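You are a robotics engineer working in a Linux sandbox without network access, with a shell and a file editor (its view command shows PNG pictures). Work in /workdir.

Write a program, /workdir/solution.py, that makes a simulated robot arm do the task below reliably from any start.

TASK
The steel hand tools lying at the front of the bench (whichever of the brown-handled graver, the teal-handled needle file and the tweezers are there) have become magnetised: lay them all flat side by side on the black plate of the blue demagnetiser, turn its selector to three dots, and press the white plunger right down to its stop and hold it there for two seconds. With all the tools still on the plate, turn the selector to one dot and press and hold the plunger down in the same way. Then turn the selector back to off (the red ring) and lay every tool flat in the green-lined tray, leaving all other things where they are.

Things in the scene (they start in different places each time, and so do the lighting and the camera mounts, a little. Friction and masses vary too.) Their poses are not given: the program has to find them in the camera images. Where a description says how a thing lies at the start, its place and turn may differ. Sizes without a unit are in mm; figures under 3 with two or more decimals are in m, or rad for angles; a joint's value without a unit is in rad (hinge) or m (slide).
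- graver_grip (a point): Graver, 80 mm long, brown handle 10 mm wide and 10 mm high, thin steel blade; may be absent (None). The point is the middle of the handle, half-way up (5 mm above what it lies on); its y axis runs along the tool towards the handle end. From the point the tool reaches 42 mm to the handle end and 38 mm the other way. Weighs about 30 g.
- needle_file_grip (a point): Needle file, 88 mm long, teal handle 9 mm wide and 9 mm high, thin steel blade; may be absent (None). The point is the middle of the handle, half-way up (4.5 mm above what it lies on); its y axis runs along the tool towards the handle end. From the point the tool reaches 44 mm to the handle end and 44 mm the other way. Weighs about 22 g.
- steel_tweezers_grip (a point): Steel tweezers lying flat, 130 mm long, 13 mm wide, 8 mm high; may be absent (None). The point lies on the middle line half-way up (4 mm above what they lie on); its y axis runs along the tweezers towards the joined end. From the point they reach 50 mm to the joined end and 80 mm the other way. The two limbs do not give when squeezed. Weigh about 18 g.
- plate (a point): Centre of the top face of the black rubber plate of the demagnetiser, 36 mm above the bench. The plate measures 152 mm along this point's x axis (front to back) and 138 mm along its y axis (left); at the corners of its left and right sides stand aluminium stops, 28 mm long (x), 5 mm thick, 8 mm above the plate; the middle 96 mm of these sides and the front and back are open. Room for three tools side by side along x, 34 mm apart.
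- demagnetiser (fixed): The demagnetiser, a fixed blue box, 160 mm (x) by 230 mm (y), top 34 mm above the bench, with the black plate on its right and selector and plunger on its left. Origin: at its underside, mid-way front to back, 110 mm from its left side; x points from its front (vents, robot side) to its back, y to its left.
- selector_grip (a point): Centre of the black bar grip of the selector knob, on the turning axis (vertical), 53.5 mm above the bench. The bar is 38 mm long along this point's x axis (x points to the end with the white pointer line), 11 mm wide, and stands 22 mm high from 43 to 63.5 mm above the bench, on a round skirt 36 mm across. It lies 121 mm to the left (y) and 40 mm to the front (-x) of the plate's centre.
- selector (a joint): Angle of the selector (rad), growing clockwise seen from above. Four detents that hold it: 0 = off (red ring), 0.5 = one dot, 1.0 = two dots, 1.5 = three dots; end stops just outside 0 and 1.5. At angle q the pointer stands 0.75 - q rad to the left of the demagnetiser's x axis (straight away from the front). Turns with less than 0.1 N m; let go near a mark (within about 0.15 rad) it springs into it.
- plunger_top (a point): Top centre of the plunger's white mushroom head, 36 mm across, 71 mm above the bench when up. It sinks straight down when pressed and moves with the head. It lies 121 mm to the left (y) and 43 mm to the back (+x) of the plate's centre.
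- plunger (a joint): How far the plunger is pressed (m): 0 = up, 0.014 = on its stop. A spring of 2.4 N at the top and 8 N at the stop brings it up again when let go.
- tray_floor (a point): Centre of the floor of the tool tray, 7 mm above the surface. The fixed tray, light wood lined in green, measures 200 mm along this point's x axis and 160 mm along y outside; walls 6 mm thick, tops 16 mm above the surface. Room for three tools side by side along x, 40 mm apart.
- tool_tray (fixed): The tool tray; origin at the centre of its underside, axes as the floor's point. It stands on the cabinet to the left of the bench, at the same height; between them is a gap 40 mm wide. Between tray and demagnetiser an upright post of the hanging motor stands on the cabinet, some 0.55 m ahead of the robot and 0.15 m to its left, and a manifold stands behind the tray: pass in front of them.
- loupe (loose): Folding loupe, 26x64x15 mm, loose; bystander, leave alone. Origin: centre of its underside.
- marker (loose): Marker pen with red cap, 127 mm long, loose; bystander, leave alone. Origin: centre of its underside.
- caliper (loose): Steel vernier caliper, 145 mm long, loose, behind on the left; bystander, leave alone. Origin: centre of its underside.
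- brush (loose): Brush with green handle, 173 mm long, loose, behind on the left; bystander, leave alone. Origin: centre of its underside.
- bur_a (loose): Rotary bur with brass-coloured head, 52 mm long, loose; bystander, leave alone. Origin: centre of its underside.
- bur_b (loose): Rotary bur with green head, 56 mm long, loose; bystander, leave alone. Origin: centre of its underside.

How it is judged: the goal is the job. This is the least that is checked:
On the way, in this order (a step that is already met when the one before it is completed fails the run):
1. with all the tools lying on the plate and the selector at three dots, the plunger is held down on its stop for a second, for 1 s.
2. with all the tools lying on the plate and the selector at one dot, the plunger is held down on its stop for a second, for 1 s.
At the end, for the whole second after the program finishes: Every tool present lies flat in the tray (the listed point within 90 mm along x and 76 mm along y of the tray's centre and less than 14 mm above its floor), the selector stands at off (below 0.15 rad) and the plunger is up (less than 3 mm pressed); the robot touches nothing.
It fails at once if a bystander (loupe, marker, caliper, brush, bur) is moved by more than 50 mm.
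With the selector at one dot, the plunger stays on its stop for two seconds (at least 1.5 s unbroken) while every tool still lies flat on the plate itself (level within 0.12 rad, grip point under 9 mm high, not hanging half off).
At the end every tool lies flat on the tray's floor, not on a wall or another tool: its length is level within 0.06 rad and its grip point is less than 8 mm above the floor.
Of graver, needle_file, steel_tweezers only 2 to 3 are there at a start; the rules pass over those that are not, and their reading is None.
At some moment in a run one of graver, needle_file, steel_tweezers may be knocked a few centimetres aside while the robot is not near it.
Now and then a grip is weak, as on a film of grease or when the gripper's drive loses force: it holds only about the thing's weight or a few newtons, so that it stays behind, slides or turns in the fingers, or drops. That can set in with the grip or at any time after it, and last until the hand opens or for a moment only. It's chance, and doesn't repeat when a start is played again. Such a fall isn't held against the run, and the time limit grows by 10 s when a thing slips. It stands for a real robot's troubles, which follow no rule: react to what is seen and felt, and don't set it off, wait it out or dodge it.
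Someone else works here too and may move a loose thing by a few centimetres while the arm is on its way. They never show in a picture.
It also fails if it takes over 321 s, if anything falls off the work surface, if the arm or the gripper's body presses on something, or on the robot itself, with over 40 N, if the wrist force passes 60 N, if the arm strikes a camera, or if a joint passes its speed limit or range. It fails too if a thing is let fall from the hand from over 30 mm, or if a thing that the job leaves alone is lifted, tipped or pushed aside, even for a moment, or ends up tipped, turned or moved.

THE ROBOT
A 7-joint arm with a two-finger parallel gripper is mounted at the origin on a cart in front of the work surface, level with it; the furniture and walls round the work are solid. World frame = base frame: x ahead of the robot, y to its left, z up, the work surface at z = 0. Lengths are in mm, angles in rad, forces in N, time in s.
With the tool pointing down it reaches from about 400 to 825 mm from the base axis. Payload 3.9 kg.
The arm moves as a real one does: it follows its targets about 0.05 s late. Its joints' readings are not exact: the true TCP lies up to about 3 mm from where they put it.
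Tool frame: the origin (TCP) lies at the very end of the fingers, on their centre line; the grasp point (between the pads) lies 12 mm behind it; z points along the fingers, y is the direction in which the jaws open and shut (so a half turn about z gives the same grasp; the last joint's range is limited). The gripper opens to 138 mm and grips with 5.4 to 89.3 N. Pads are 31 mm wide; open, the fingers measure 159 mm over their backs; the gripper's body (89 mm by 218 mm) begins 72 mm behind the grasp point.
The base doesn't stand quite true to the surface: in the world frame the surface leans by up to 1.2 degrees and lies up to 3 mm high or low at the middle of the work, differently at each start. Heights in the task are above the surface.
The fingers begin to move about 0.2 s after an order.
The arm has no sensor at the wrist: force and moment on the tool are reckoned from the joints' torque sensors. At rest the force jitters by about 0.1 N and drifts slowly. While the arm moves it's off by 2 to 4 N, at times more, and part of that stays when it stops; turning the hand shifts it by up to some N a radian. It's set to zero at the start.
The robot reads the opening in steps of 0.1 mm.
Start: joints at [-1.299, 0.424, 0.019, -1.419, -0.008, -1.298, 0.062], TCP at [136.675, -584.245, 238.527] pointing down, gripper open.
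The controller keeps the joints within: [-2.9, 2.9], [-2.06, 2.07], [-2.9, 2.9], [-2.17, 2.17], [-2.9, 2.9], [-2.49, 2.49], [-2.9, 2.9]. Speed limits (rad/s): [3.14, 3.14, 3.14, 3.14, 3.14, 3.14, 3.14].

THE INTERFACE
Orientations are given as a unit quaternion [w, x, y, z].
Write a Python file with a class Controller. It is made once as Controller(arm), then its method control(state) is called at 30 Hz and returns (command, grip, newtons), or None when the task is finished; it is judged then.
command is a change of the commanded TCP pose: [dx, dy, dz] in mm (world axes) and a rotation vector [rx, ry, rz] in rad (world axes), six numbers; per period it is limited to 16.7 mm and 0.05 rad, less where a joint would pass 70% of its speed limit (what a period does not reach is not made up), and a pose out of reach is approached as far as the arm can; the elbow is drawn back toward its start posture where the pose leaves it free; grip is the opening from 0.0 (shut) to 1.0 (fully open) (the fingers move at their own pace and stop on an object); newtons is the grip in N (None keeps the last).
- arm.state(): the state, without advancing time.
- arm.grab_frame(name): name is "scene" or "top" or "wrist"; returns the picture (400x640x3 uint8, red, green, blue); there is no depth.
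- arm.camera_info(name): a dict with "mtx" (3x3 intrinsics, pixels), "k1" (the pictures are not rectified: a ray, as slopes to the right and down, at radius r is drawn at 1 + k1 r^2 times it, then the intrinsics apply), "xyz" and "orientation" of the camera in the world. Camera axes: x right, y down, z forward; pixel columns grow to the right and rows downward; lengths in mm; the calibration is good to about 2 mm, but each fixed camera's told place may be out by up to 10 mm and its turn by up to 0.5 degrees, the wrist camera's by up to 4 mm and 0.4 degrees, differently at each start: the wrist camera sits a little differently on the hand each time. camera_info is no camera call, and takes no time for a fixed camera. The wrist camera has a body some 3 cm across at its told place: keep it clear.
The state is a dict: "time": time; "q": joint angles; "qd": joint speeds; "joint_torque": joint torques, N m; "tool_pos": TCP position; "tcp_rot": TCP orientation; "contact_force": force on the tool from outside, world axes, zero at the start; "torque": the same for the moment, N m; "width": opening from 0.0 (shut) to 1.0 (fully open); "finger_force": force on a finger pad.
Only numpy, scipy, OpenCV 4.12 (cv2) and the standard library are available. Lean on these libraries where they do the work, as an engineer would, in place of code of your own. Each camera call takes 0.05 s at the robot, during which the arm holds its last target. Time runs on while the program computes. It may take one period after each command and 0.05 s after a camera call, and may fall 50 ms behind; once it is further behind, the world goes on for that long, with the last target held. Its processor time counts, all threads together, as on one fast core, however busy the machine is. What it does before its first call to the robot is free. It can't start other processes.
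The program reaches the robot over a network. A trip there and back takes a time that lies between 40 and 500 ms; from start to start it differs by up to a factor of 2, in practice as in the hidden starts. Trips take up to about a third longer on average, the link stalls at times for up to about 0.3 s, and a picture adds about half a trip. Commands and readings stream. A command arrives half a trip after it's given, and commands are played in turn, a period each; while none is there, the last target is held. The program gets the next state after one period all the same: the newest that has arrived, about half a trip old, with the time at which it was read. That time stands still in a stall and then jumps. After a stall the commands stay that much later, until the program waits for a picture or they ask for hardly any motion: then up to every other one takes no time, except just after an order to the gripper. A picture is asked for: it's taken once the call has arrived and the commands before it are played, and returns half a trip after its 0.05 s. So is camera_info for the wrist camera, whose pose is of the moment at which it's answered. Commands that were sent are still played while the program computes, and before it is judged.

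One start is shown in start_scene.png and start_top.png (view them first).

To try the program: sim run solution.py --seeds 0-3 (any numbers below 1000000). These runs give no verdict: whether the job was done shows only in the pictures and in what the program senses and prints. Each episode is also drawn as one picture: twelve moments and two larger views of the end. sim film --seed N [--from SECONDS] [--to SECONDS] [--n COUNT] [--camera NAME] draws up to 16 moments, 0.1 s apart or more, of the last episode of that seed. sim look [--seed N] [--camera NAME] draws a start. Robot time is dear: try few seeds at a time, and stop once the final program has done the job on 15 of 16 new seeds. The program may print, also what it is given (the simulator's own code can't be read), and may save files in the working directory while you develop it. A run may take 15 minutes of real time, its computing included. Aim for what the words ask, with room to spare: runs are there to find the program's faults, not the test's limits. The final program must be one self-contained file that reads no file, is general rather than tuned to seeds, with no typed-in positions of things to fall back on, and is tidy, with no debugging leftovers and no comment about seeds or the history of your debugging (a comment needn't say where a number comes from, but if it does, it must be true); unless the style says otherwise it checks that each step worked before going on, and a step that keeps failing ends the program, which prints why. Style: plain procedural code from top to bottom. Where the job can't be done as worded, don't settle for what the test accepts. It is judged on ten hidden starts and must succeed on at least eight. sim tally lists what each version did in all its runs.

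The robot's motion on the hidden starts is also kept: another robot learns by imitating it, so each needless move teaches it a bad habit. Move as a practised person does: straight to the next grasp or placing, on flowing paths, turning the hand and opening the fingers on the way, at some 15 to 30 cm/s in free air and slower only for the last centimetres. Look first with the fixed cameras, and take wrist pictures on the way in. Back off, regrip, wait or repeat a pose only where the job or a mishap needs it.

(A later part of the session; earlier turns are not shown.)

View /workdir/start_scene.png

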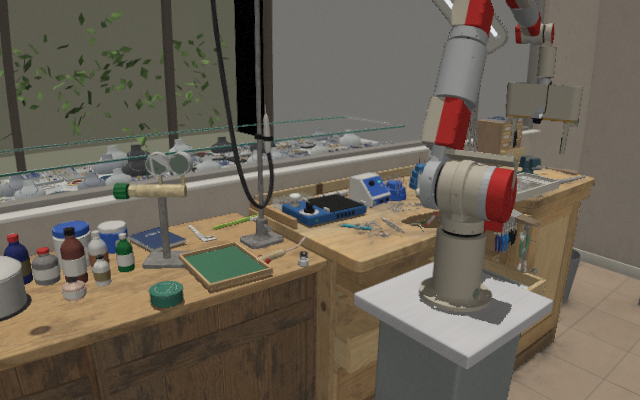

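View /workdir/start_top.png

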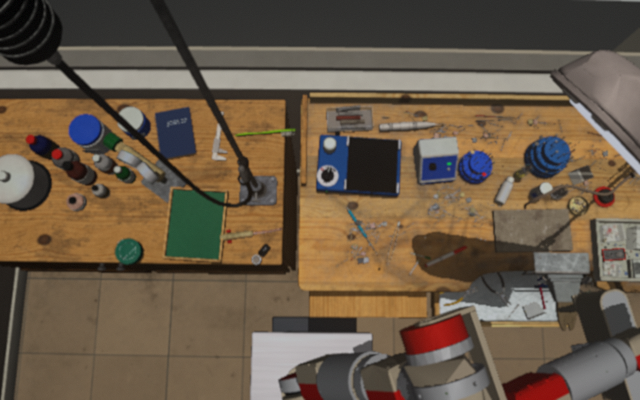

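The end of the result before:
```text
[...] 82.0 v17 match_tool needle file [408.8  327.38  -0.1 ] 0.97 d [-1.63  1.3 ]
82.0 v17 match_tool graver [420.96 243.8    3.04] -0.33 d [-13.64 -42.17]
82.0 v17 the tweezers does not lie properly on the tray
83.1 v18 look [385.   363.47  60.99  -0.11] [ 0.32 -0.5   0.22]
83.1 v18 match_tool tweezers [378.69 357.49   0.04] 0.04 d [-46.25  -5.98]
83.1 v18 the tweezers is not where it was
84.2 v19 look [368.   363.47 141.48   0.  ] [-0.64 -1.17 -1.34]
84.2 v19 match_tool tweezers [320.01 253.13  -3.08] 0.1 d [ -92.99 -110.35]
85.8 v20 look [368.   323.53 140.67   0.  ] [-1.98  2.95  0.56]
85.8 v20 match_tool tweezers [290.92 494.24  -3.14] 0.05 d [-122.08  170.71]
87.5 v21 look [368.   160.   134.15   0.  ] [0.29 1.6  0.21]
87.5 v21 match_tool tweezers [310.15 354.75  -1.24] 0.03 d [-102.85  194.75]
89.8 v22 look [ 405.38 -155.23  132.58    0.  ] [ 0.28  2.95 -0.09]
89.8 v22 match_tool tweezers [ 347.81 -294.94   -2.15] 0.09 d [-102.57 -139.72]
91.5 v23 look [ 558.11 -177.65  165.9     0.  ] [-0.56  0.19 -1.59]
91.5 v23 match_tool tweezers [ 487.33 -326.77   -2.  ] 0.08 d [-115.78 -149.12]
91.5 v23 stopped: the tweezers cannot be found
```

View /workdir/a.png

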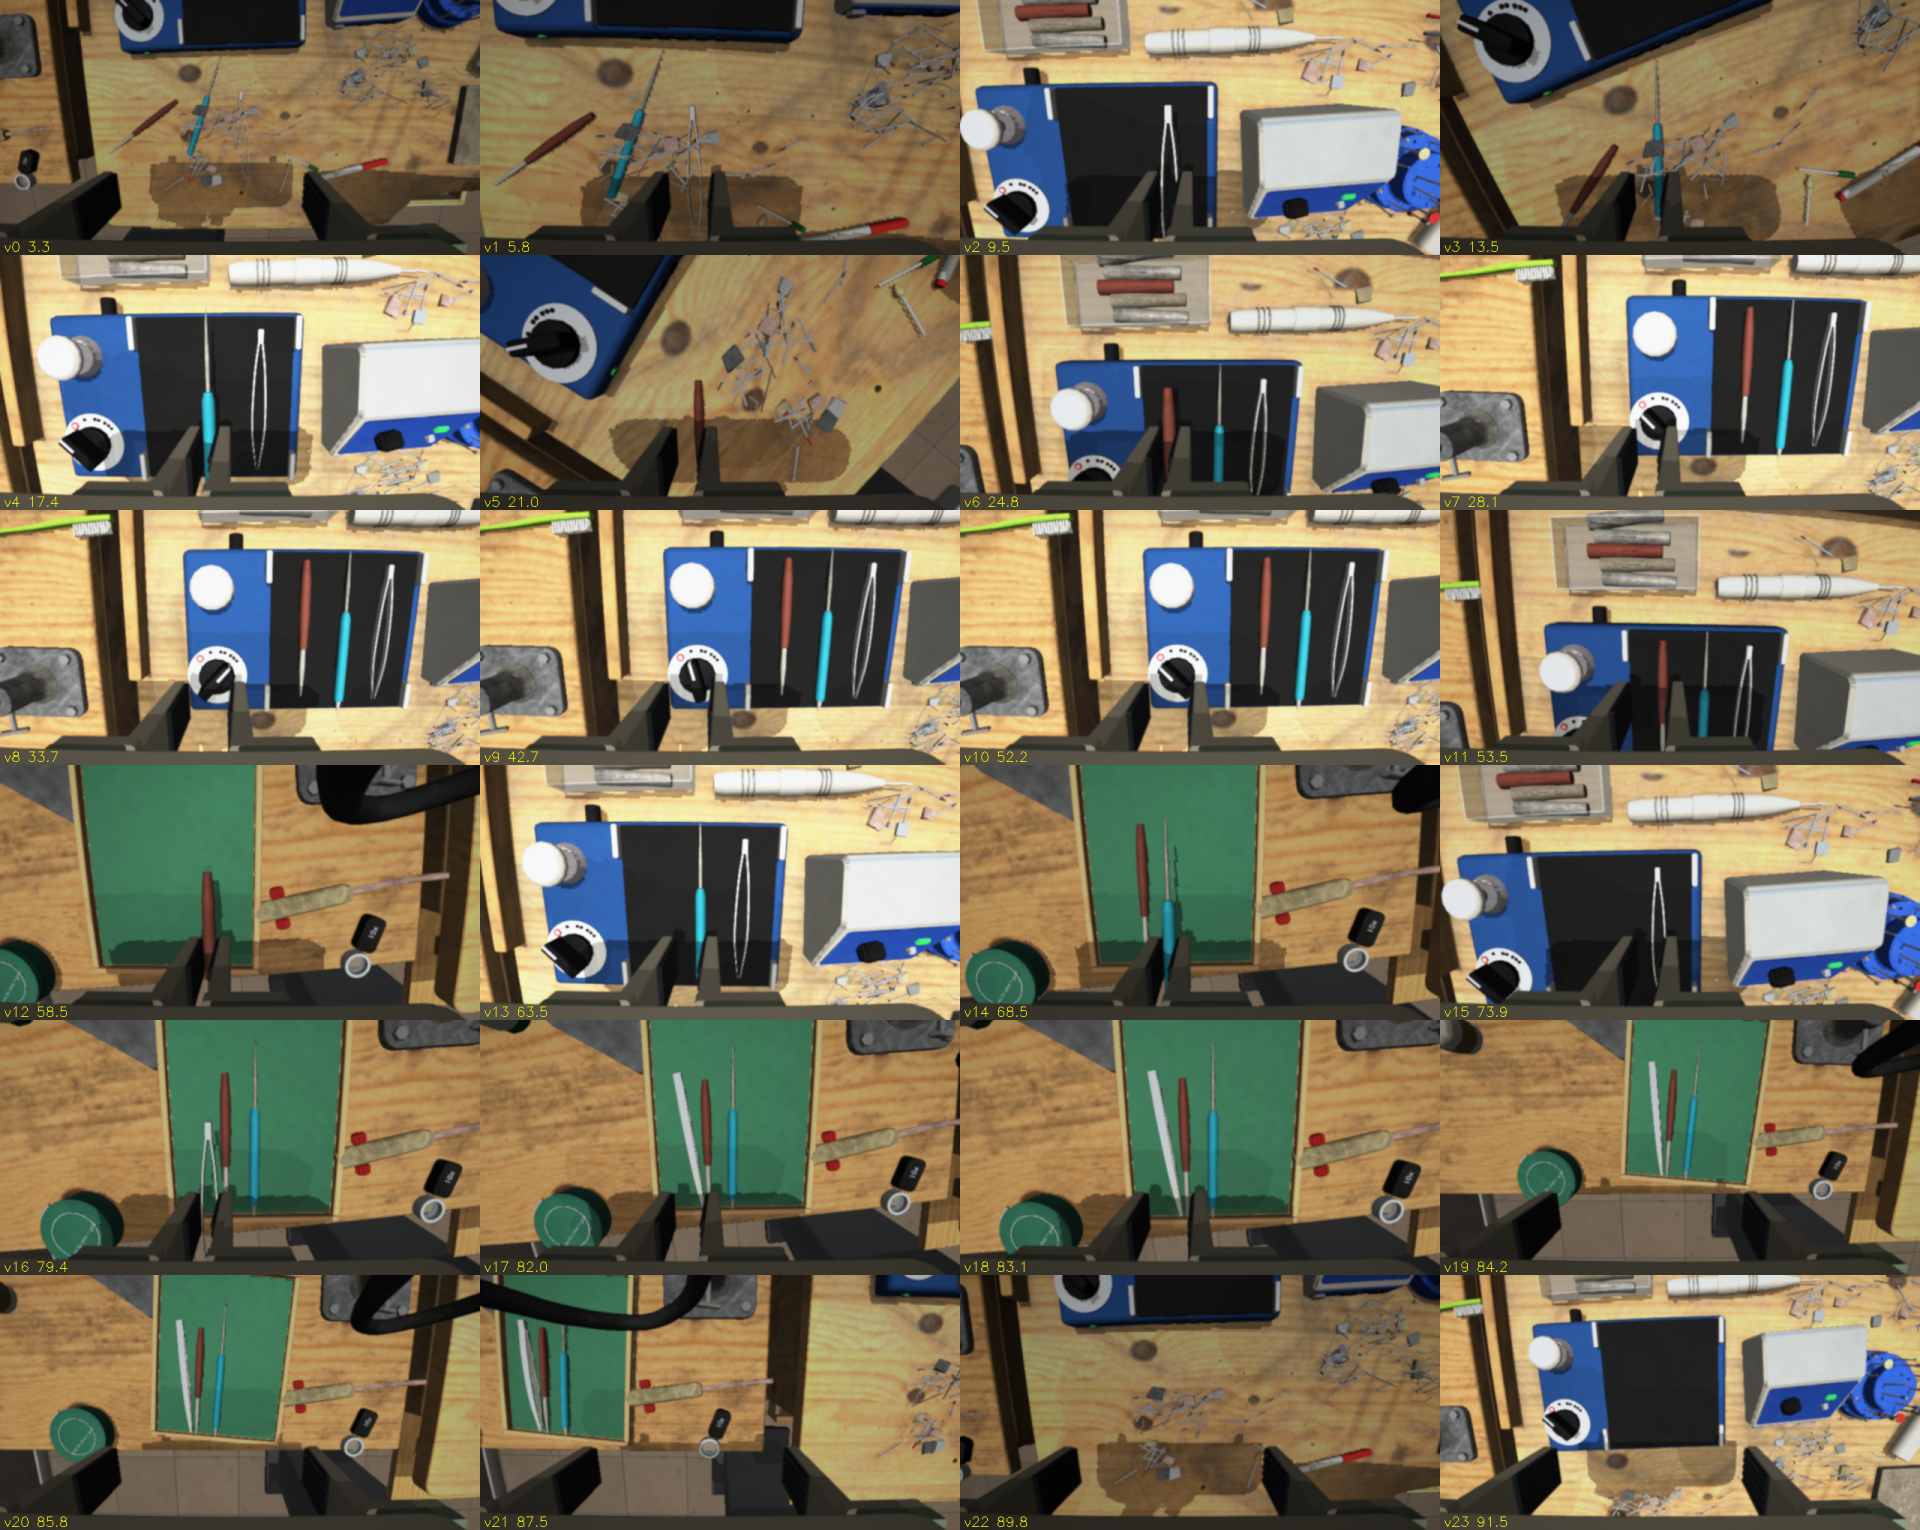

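```bash
cd /workdir; cat > lg.py <<'E'
import pickle,sys,numpy as np
np.set_printoptions(precision=1,suppress=True,linewidth=150)
D=pickle.load(open(f'd/r_{sys.argv[1]}.pkl','rb')); a=list(map(float,sys.argv[2:]))
for t0,t1 in zip(a[::2],a[1::2]):
  for st,h,o in D['log'][::2]:
    if t0<=st['time']<=t1: print('%.2f'%st['time'],h[:3],st['tool_pos'],st['contact_force'],'%.0f %.1f %.1f'%(o,st['width']*138,st['finger_force']))
  print()
q=np.array([s['q'] for s,_,_ in D['log']]); qd=np.abs([s['qd'] for s,_,_ in D['log']]); np.set_printoptions(precision=3)
print(q.min(0),q.max(0)); i=qd.max(1).argmax(); print(qd[i],D['log'][i][0]['time'],D['log'][i][1])
E
python3 lg.py 255351 6.4 8.2 72.9 75.0 35.0 36.3 30.2 32.2
```

```text
6.43 [ 407.3 -180.    13. ] [ 407.  -180.    21.7] [-8.2 -2.8 -0.2] 25 25.0 0.0
6.50 [ 407.3 -180.    12. ] [ 407.  -180.    17.3] [-7.6 -2.8 -0.6] 25 25.0 0.0
6.57 [ 407.3 -180.    11.7] [ 407.  -179.9   14. ] [-7.8 -1.7 -1.2] 25 25.0 0.0
6.63 [ 407.3 -180.    11.6] [ 407.  -180.    12.3] [-7.4 -2.3 -1.2] 25 25.0 0.0
6.70 [ 407.3 -180.    10. ] [ 407.1 -180.    11.6] [-6.6 -2.3 -0.9] 25 25.0 0.0
6.77 [ 407.3 -180.     8.3] [ 406.7 -179.9   11.4] [-6.6 -1.6 -1.1] 25 25.0 0.0
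6.83 [ 407.3 -180.     7.5] [ 406.6 -179.9   11. ] [-6.6 -1.5 -0.6] 25 25.0 0.0
6.90 [ 407.3 -180.     5.9] [ 406.8 -179.9    9.3] [-6.4 -1.8 -0.5] 25 25.0 0.0
6.97 [ 407.3 -180.     4.4] [ 406.9 -179.9    7.9] [-5.9 -1.3 -0.9] 25 25.0 0.0
7.03 [ 407.3 -180.     3.4] [ 406.9 -179.9    6.9] [-7.4 -1.   0.7] 25 25.0 0.0
7.10 [ 407.3 -180.     1.8] [ 407.1 -179.9    5.3] [-7.4 -1.8  0.3] 25 25.0 0.0
7.17 [ 407.3 -180.     0.5] [ 407.1 -179.9    4. ] [-7.6 -2.3  0.5] 25 25.0 0.0
7.22 [ 407.3 -180.    -0.5] [ 407.2 -180.     3. ] [-7.2 -2.4  2.9] 25 25.0 1.3
7.30 [ 407.3 -180.    -0.7] [ 407.2 -180.     2.8] [-9.3  0.  23.9] 25 25.0 11.2
7.36 [ 407.3 -180.     1.6] [ 407.2 -180.     2.7] [-9.9  0.9 33.1] 0 25.0 15.7
7.43 [ 407.3 -180.     3.9] [ 407.2 -180.     2.6] [-10.    1.6  38.8] 0 25.0 18.6
7.50 [ 407.3 -180.     3.9] [ 407.2 -180.     2.7] [-9.4  0.7 36.7] 0 25.0 17.6
7.57 [ 407.3 -180.     3.9] [ 407.2 -180.     2.7] [-6.6 -1.3 26. ] 0 25.0 12.3
7.62 [ 407.3 -180.     3.9] [ 407.  -180.     2.8] [-5.2 -2.  19.5] 0 25.0 8.8
7.70 [ 407.3 -180.     3.9] [ 406.7 -176.6    2.7] [-5.7  9.4 24. ] 0 15.9 11.1
7.77 [ 407.3 -180.     3.9] [ 406.7 -176.3    2.8] [-5.   6.9 23.3] 0 12.5 33.3
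7.83 [ 407.3 -180.     3.9] [ 406.7 -176.3    2.8] [-4.3  6.2 20.5] 0 12.5 31.5
7.90 [ 407.3 -180.     4.7] [ 406.6 -176.3    2.8] [-4.3  5.4 16.9] 0 12.5 28.4
7.97 [ 407.5 -180.1    7.7] [ 406.7 -176.3    2.8] [-4.   5.1 14. ] 0 12.5 26.0
8.03 [ 408.8 -180.3   13.7] [ 406.6 -176.3    2.9] [-3.8  4.6 11. ] 0 12.5 23.8
8.10 [ 412.9 -181.    22.1] [ 406.6 -176.4    2.9] [-4.3  4.2  7. ] 0 12.5 20.9
8.17 [ 421.1 -182.5   31.2] [ 405.1 -177.6    4.3] [-6.5 -1.5 -2. ] 0 12.5 20.0

72.93 [ 555.9 -159.7   83.7] [ 499.8 -102.7   82.4] [-8.8 -0.2  0.4] 19 19.0 0.0
73.00 [ 568.2 -173.7   83.9] [ 512.2 -116.2   82.6] [-6.9 -0.6  0.7] 19 19.0 0.0
73.07 [ 580.1 -187.3   84.2] [ 524.6 -129.6   82.8] [-5.4 -0.2  0.2] 19 19.0 0.0
73.13 [ 590.7 -199.2   84.5] [ 537.  -143.4   83.1] [-4.9 -0.8  0.5] 19 19.0 0.0
73.20 [ 598.8 -208.5   84.7] [ 549.4 -157.4   83.4] [-6.7 -0.3  0.4] 19 19.0 0.0
73.27 [ 603.9 -214.3   84.8] [ 561.7 -171.2   83.6] [-7.6 -0.2  0.6] 19 19.0 0.0
73.33 [ 606.3 -217.    84.9] [ 573.9 -184.9   83.8] [-8.4 -1.3 -0.1] 19 19.0 0.0
73.40 [ 607.  -217.8   84.9] [ 585.8 -198.4   83.8] [-5.7 -1.5  0.5] 19 19.0 0.0
73.47 [ 607.1 -217.9   84.9] [ 594.7 -210.9   84.1] [-4.9 -0.7 -0.5] 19 19.0 0.0
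73.53 [ 607.1 -217.9   84.9] [ 597.7 -221.7   84.2] [-6.5 -4.7  0.5] 19 19.0 0.0
73.60 [ 607.1 -217.9   84.9] [ 600.2 -224.3   84.5] [-6.4 -4.   0.4] 19 19.0 0.0
74.05 [ 607.1 -217.9   84.7] [ 606.8 -216.4   85.1] [-6.7 -0.5 -0.1] 25 19.0 0.0
74.13 [ 607.  -217.7   83.8] [ 606.  -218.2   84.8] [-6.5 -0.7 -0.3] 25 19.0 0.0
74.20 [ 606.8 -217.3   81.2] [ 605.6 -219.4   84.7] [-7.2 -0.1  0.7] 25 19.0 0.0
74.27 [ 606.3 -216.6   76.5] [ 605.1 -220.3   84.7] [-7.2 -0.1  0.8] 25 19.0 0.0
74.33 [ 605.8 -215.8   70.1] [ 604.9 -220.7   84.5] [-7.   0.3  0.6] 25 19.0 0.0
74.40 [ 605.3 -215.    62.9] [ 606.4 -221.5   83.8] [-8.4  0.1  0.7] 25 21.5 0.0
74.47 [ 605.  -214.4   56.3] [ 610.1 -222.3   80.9] [-7.5 -0.7  2.1] 25 24.1 0.0
74.53 [ 604.8 -214.1   51. ] [ 610.5 -220.6   74.2] [-5.8 -1.3  0.4] 25 24.8 0.0
74.60 [ 604.8 -214.1   47.3] [ 606.6 -217.8   65.8] [-5.3 -0.7  1.5] 25 25.0 0.0
74.67 [ 604.7 -214.1   44.9] [ 604.3 -215.7   58. ] [-6.7 -3.4  1. ] 25 25.0 0.0
74.73 [ 604.7 -214.1   43.7] [ 604.7 -214.8   52.1] [-5.5 -4.8  0.9] 25 25.0 0.0
74.80 [ 604.7 -214.1   43.3] [ 604.7 -214.    47.9] [-5.8 -3.7 -0.4] 25 25.0 0.0
74.86 [ 604.7 -214.1   43.3] [ 604.8 -213.5   45.4] [-6.2 -3.1 -0.3] 25 25.0 0.0
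74.93 [ 604.7 -214.1   41.6] [ 605.2 -212.8   43.9] [-6.4 -3.2 -1.6] 25 25.0 0.0
75.00 [ 604.7 -214.1   39.9] [ 605.4 -212.3   43.5] [-5.8 -3.4 -1.1] 25 25.0 0.0

35.02 [642.6 -55.5  61.4] [643.7 -55.2  68.6] [-9.  -2.8  3. ] 0 0.5 1.3
35.09 [642.6 -55.5  61.1] [643.7 -55.2  66.2] [-10.2  -1.3   4.3] 0 0.5 1.7
35.17 [642.6 -55.5  61.1] [643.7 -55.2  63.9] [-10.3  -0.4   4.3] 0 0.5 2.2
35.23 [642.6 -55.5  59.4] [643.7 -55.2  63.1] [-9.6 -0.4  4.7] 0 0.5 2.3
35.30 [642.6 -55.5  57.8] [643.6 -55.2  62.7] [-10.   -0.    4.8] 0 0.5 2.4
35.37 [642.6 -55.5  57.1] [643.6 -55.2  62. ] [-10.4   0.5   5.5] 0 0.5 2.6
35.43 [642.6 -55.5  56.2] [643.6 -55.2  60.1] [-8.7  0.8  5.1] 0 0.5 2.9
35.49 [642.6 -55.5  54.8] [643.6 -55.2  58.8] [-8.8  0.6  6. ] 0 0.5 3.2
35.57 [642.6 -55.5  54.4] [643.6 -55.2  58.4] [-9.6  0.7  6.2] 0 0.5 3.3
35.63 [642.6 -55.5  53.3] [643.5 -55.2  57.3] [-9.8 -0.7  7.1] 0 0.5 3.5
35.70 [642.6 -55.5  52. ] [643.5 -55.2  56. ] [-9.  -0.9  7.1] 0 0.5 3.7
35.77 [642.6 -55.5  51.9] [643.5 -55.2  55.9] [-9.6 -0.7  8.5] 0 0.5 3.8
35.83 [642.6 -55.5  51.2] [643.5 -55.2  55.2] [-11.2  -0.6  14.4] 0 0.5 6.4
35.90 [642.6 -55.5  51.2] [643.5 -55.2  55.1] [-11.8   0.3  16.8] 0 0.5 8.7
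35.97 [642.6 -55.5  51.2] [643.5 -55.2  55.1] [-12.4   0.4  16.8] 0 0.5 8.4
36.02 [642.6 -55.5  51.2] [643.5 -55.2  55.1] [-12.6   0.5  16.9] 0 0.5 8.4
36.10 [642.6 -55.5  51.2] [643.5 -55.2  55.1] [-12.6   0.7  16.9] 0 0.5 8.3
36.17 [642.6 -55.5  51.2] [643.5 -55.2  55.1] [-12.6   0.7  16.8] 0 0.5 8.3
36.23 [642.6 -55.5  51.2] [643.5 -55.2  55.1] [-12.6   0.6  16.8] 0 0.5 8.2
36.30 [642.6 -55.5  51.2] [643.5 -55.2  55.1] [-12.8   0.6  16.6] 0 0.5 8.2

30.23 [559.7 -57.9  51.6] [558.9 -58.5  50.7] [-6.3 -4.2  2.2] 0 11.0 20.0
30.30 [559.7 -57.9  51.6] [558.9 -58.5  50.7] [-6.3 -4.8  1.3] 0 11.0 20.0
30.37 [559.7 -57.9  51.6] [558.9 -58.5  50.8] [-6.2 -5.5  0.8] 0 11.0 20.0
30.43 [559.7 -57.9  51.6] [558.9 -58.5  50.8] [-6.8 -3.1  0.1] 0 11.0 20.0
30.49 [559.7 -57.9  51.6] [558.9 -58.5  50.8] [-6.7 -3.6  1. ] 0 11.0 20.0
30.57 [559.7 -57.9  51.6] [558.9 -58.4  50.8] [-7.3 -4.8  0.1] 0 11.0 20.0
30.63 [559.7 -57.9  51.6] [558.9 -58.4  50.8] [-7.3 -5.1 -0.5] 0 11.0 20.0
30.70 [559.7 -57.9  51.6] [558.9 -58.4  50.8] [-7.6 -2.9 -0.4] 0 11.0 20.0
30.76 [559.7 -57.9  51.6] [558.8 -58.3  50.8] [-5.8 -4.4  0.8] 0 11.0 20.0
30.83 [559.7 -57.9  51.6] [558.8 -58.3  50.8] [-5.8 -2.   0.5] 0 11.0 20.0
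30.84 [559.7 -57.9  51.6] [558.8 -58.3  50.8] [-6.  -2.7  0. ] 0 11.0 20.0
30.97 [559.7 -57.9  51.6] [558.8 -58.2  50.9] [-7.  -2.4  1.7] 0 11.0 20.0
31.02 [559.7 -57.9  51.6] [558.8 -58.1  50.9] [-7.1 -2.7 -0.1] 0 11.0 20.0
31.10 [559.7 -57.9  51.6] [558.8 -58.2  50.9] [-7.2  1.2  0.6] 0 11.0 20.0
31.17 [559.7 -57.9  51.6] [558.8 -58.1  50.9] [-6.2 -2.2 -0.2] 0 11.0 20.0
31.23 [559.7 -57.9  51.6] [558.8 -58.   50.9] [-6.6 -3.2  0.8] 0 11.0 20.0
31.30 [559.7 -57.9  51.6] [558.8 -58.   50.9] [-6.  -0.5  0. ] 0 11.0 20.0
31.37 [559.7 -57.9  51.6] [558.8 -57.9  50.9] [-5.2  0.3  0.7] 0 11.0 20.0
31.43 [559.7 -57.9  51.6] [558.9 -57.9  51. ] [-5.6 -0.2 -0.8] 0 11.0 20.0
31.50 [559.7 -57.9  51.6] [558.9 -57.8  51. ] [-4.7 -0.7 -0.2] 0 11.0 20.0
31.57 [559.7 -57.9  51.6] [558.9 -57.8  51. ] [-4.8 -0.6 -0.4] 0 11.0 20.0
31.62 [559.7 -57.9  51.6] [559.  -57.7  51. ] [-4.  -0.3 -0.1] 0 11.0 20.0
31.70 [559.7 -57.9  51.6] [559.  -57.7  51. ] [-4.4 -1.1 -0.9] 0 11.0 20.0
31.77 [559.7 -57.9  51.6] [559.  -57.7  51. ] [-4.7 -0.8 -0. ] 31 11.0 20.0
31.82 [559.7 -57.9  51.6] [559.  -57.7  51. ] [-4.5 -0.8 -0.6] 31 11.0 20.0
31.90 [559.7 -57.9  51.6] [559.  -57.7  51. ] [-5.3 -0.3 -0.4] 31 11.0 20.0
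31.97 [559.7 -57.9  51.6] [559.  -57.7  51. ] [-5.5 -1.   2.8] 31 11.0 20.0
32.03 [559.7 -57.9  51.6] [559.  -57.7  50.9] [-5.4 -0.2  7.1] 31 11.0 20.0
32.10 [559.7 -57.9  51.7] [559.  -57.7  50.9] [-6.3 -0.1 11.5] 31 11.0 20.0
32.17 [559.7 -57.9  52.7] [559.2 -56.8  48.9] [-5.2 -0.3 -2. ] 31 20.2 0.0

[-1.304  0.101 -0.348 -2.139 -0.086 -1.3   -0.771] [ 0.854  0.689  0.307 -1.428  0.217 -0.58   0.931]
[0.507 0.231 0.383 0.512 0.222 0.037 1.49 ] 20.5 [434.711 -56.602  51.557  -0.951]
```

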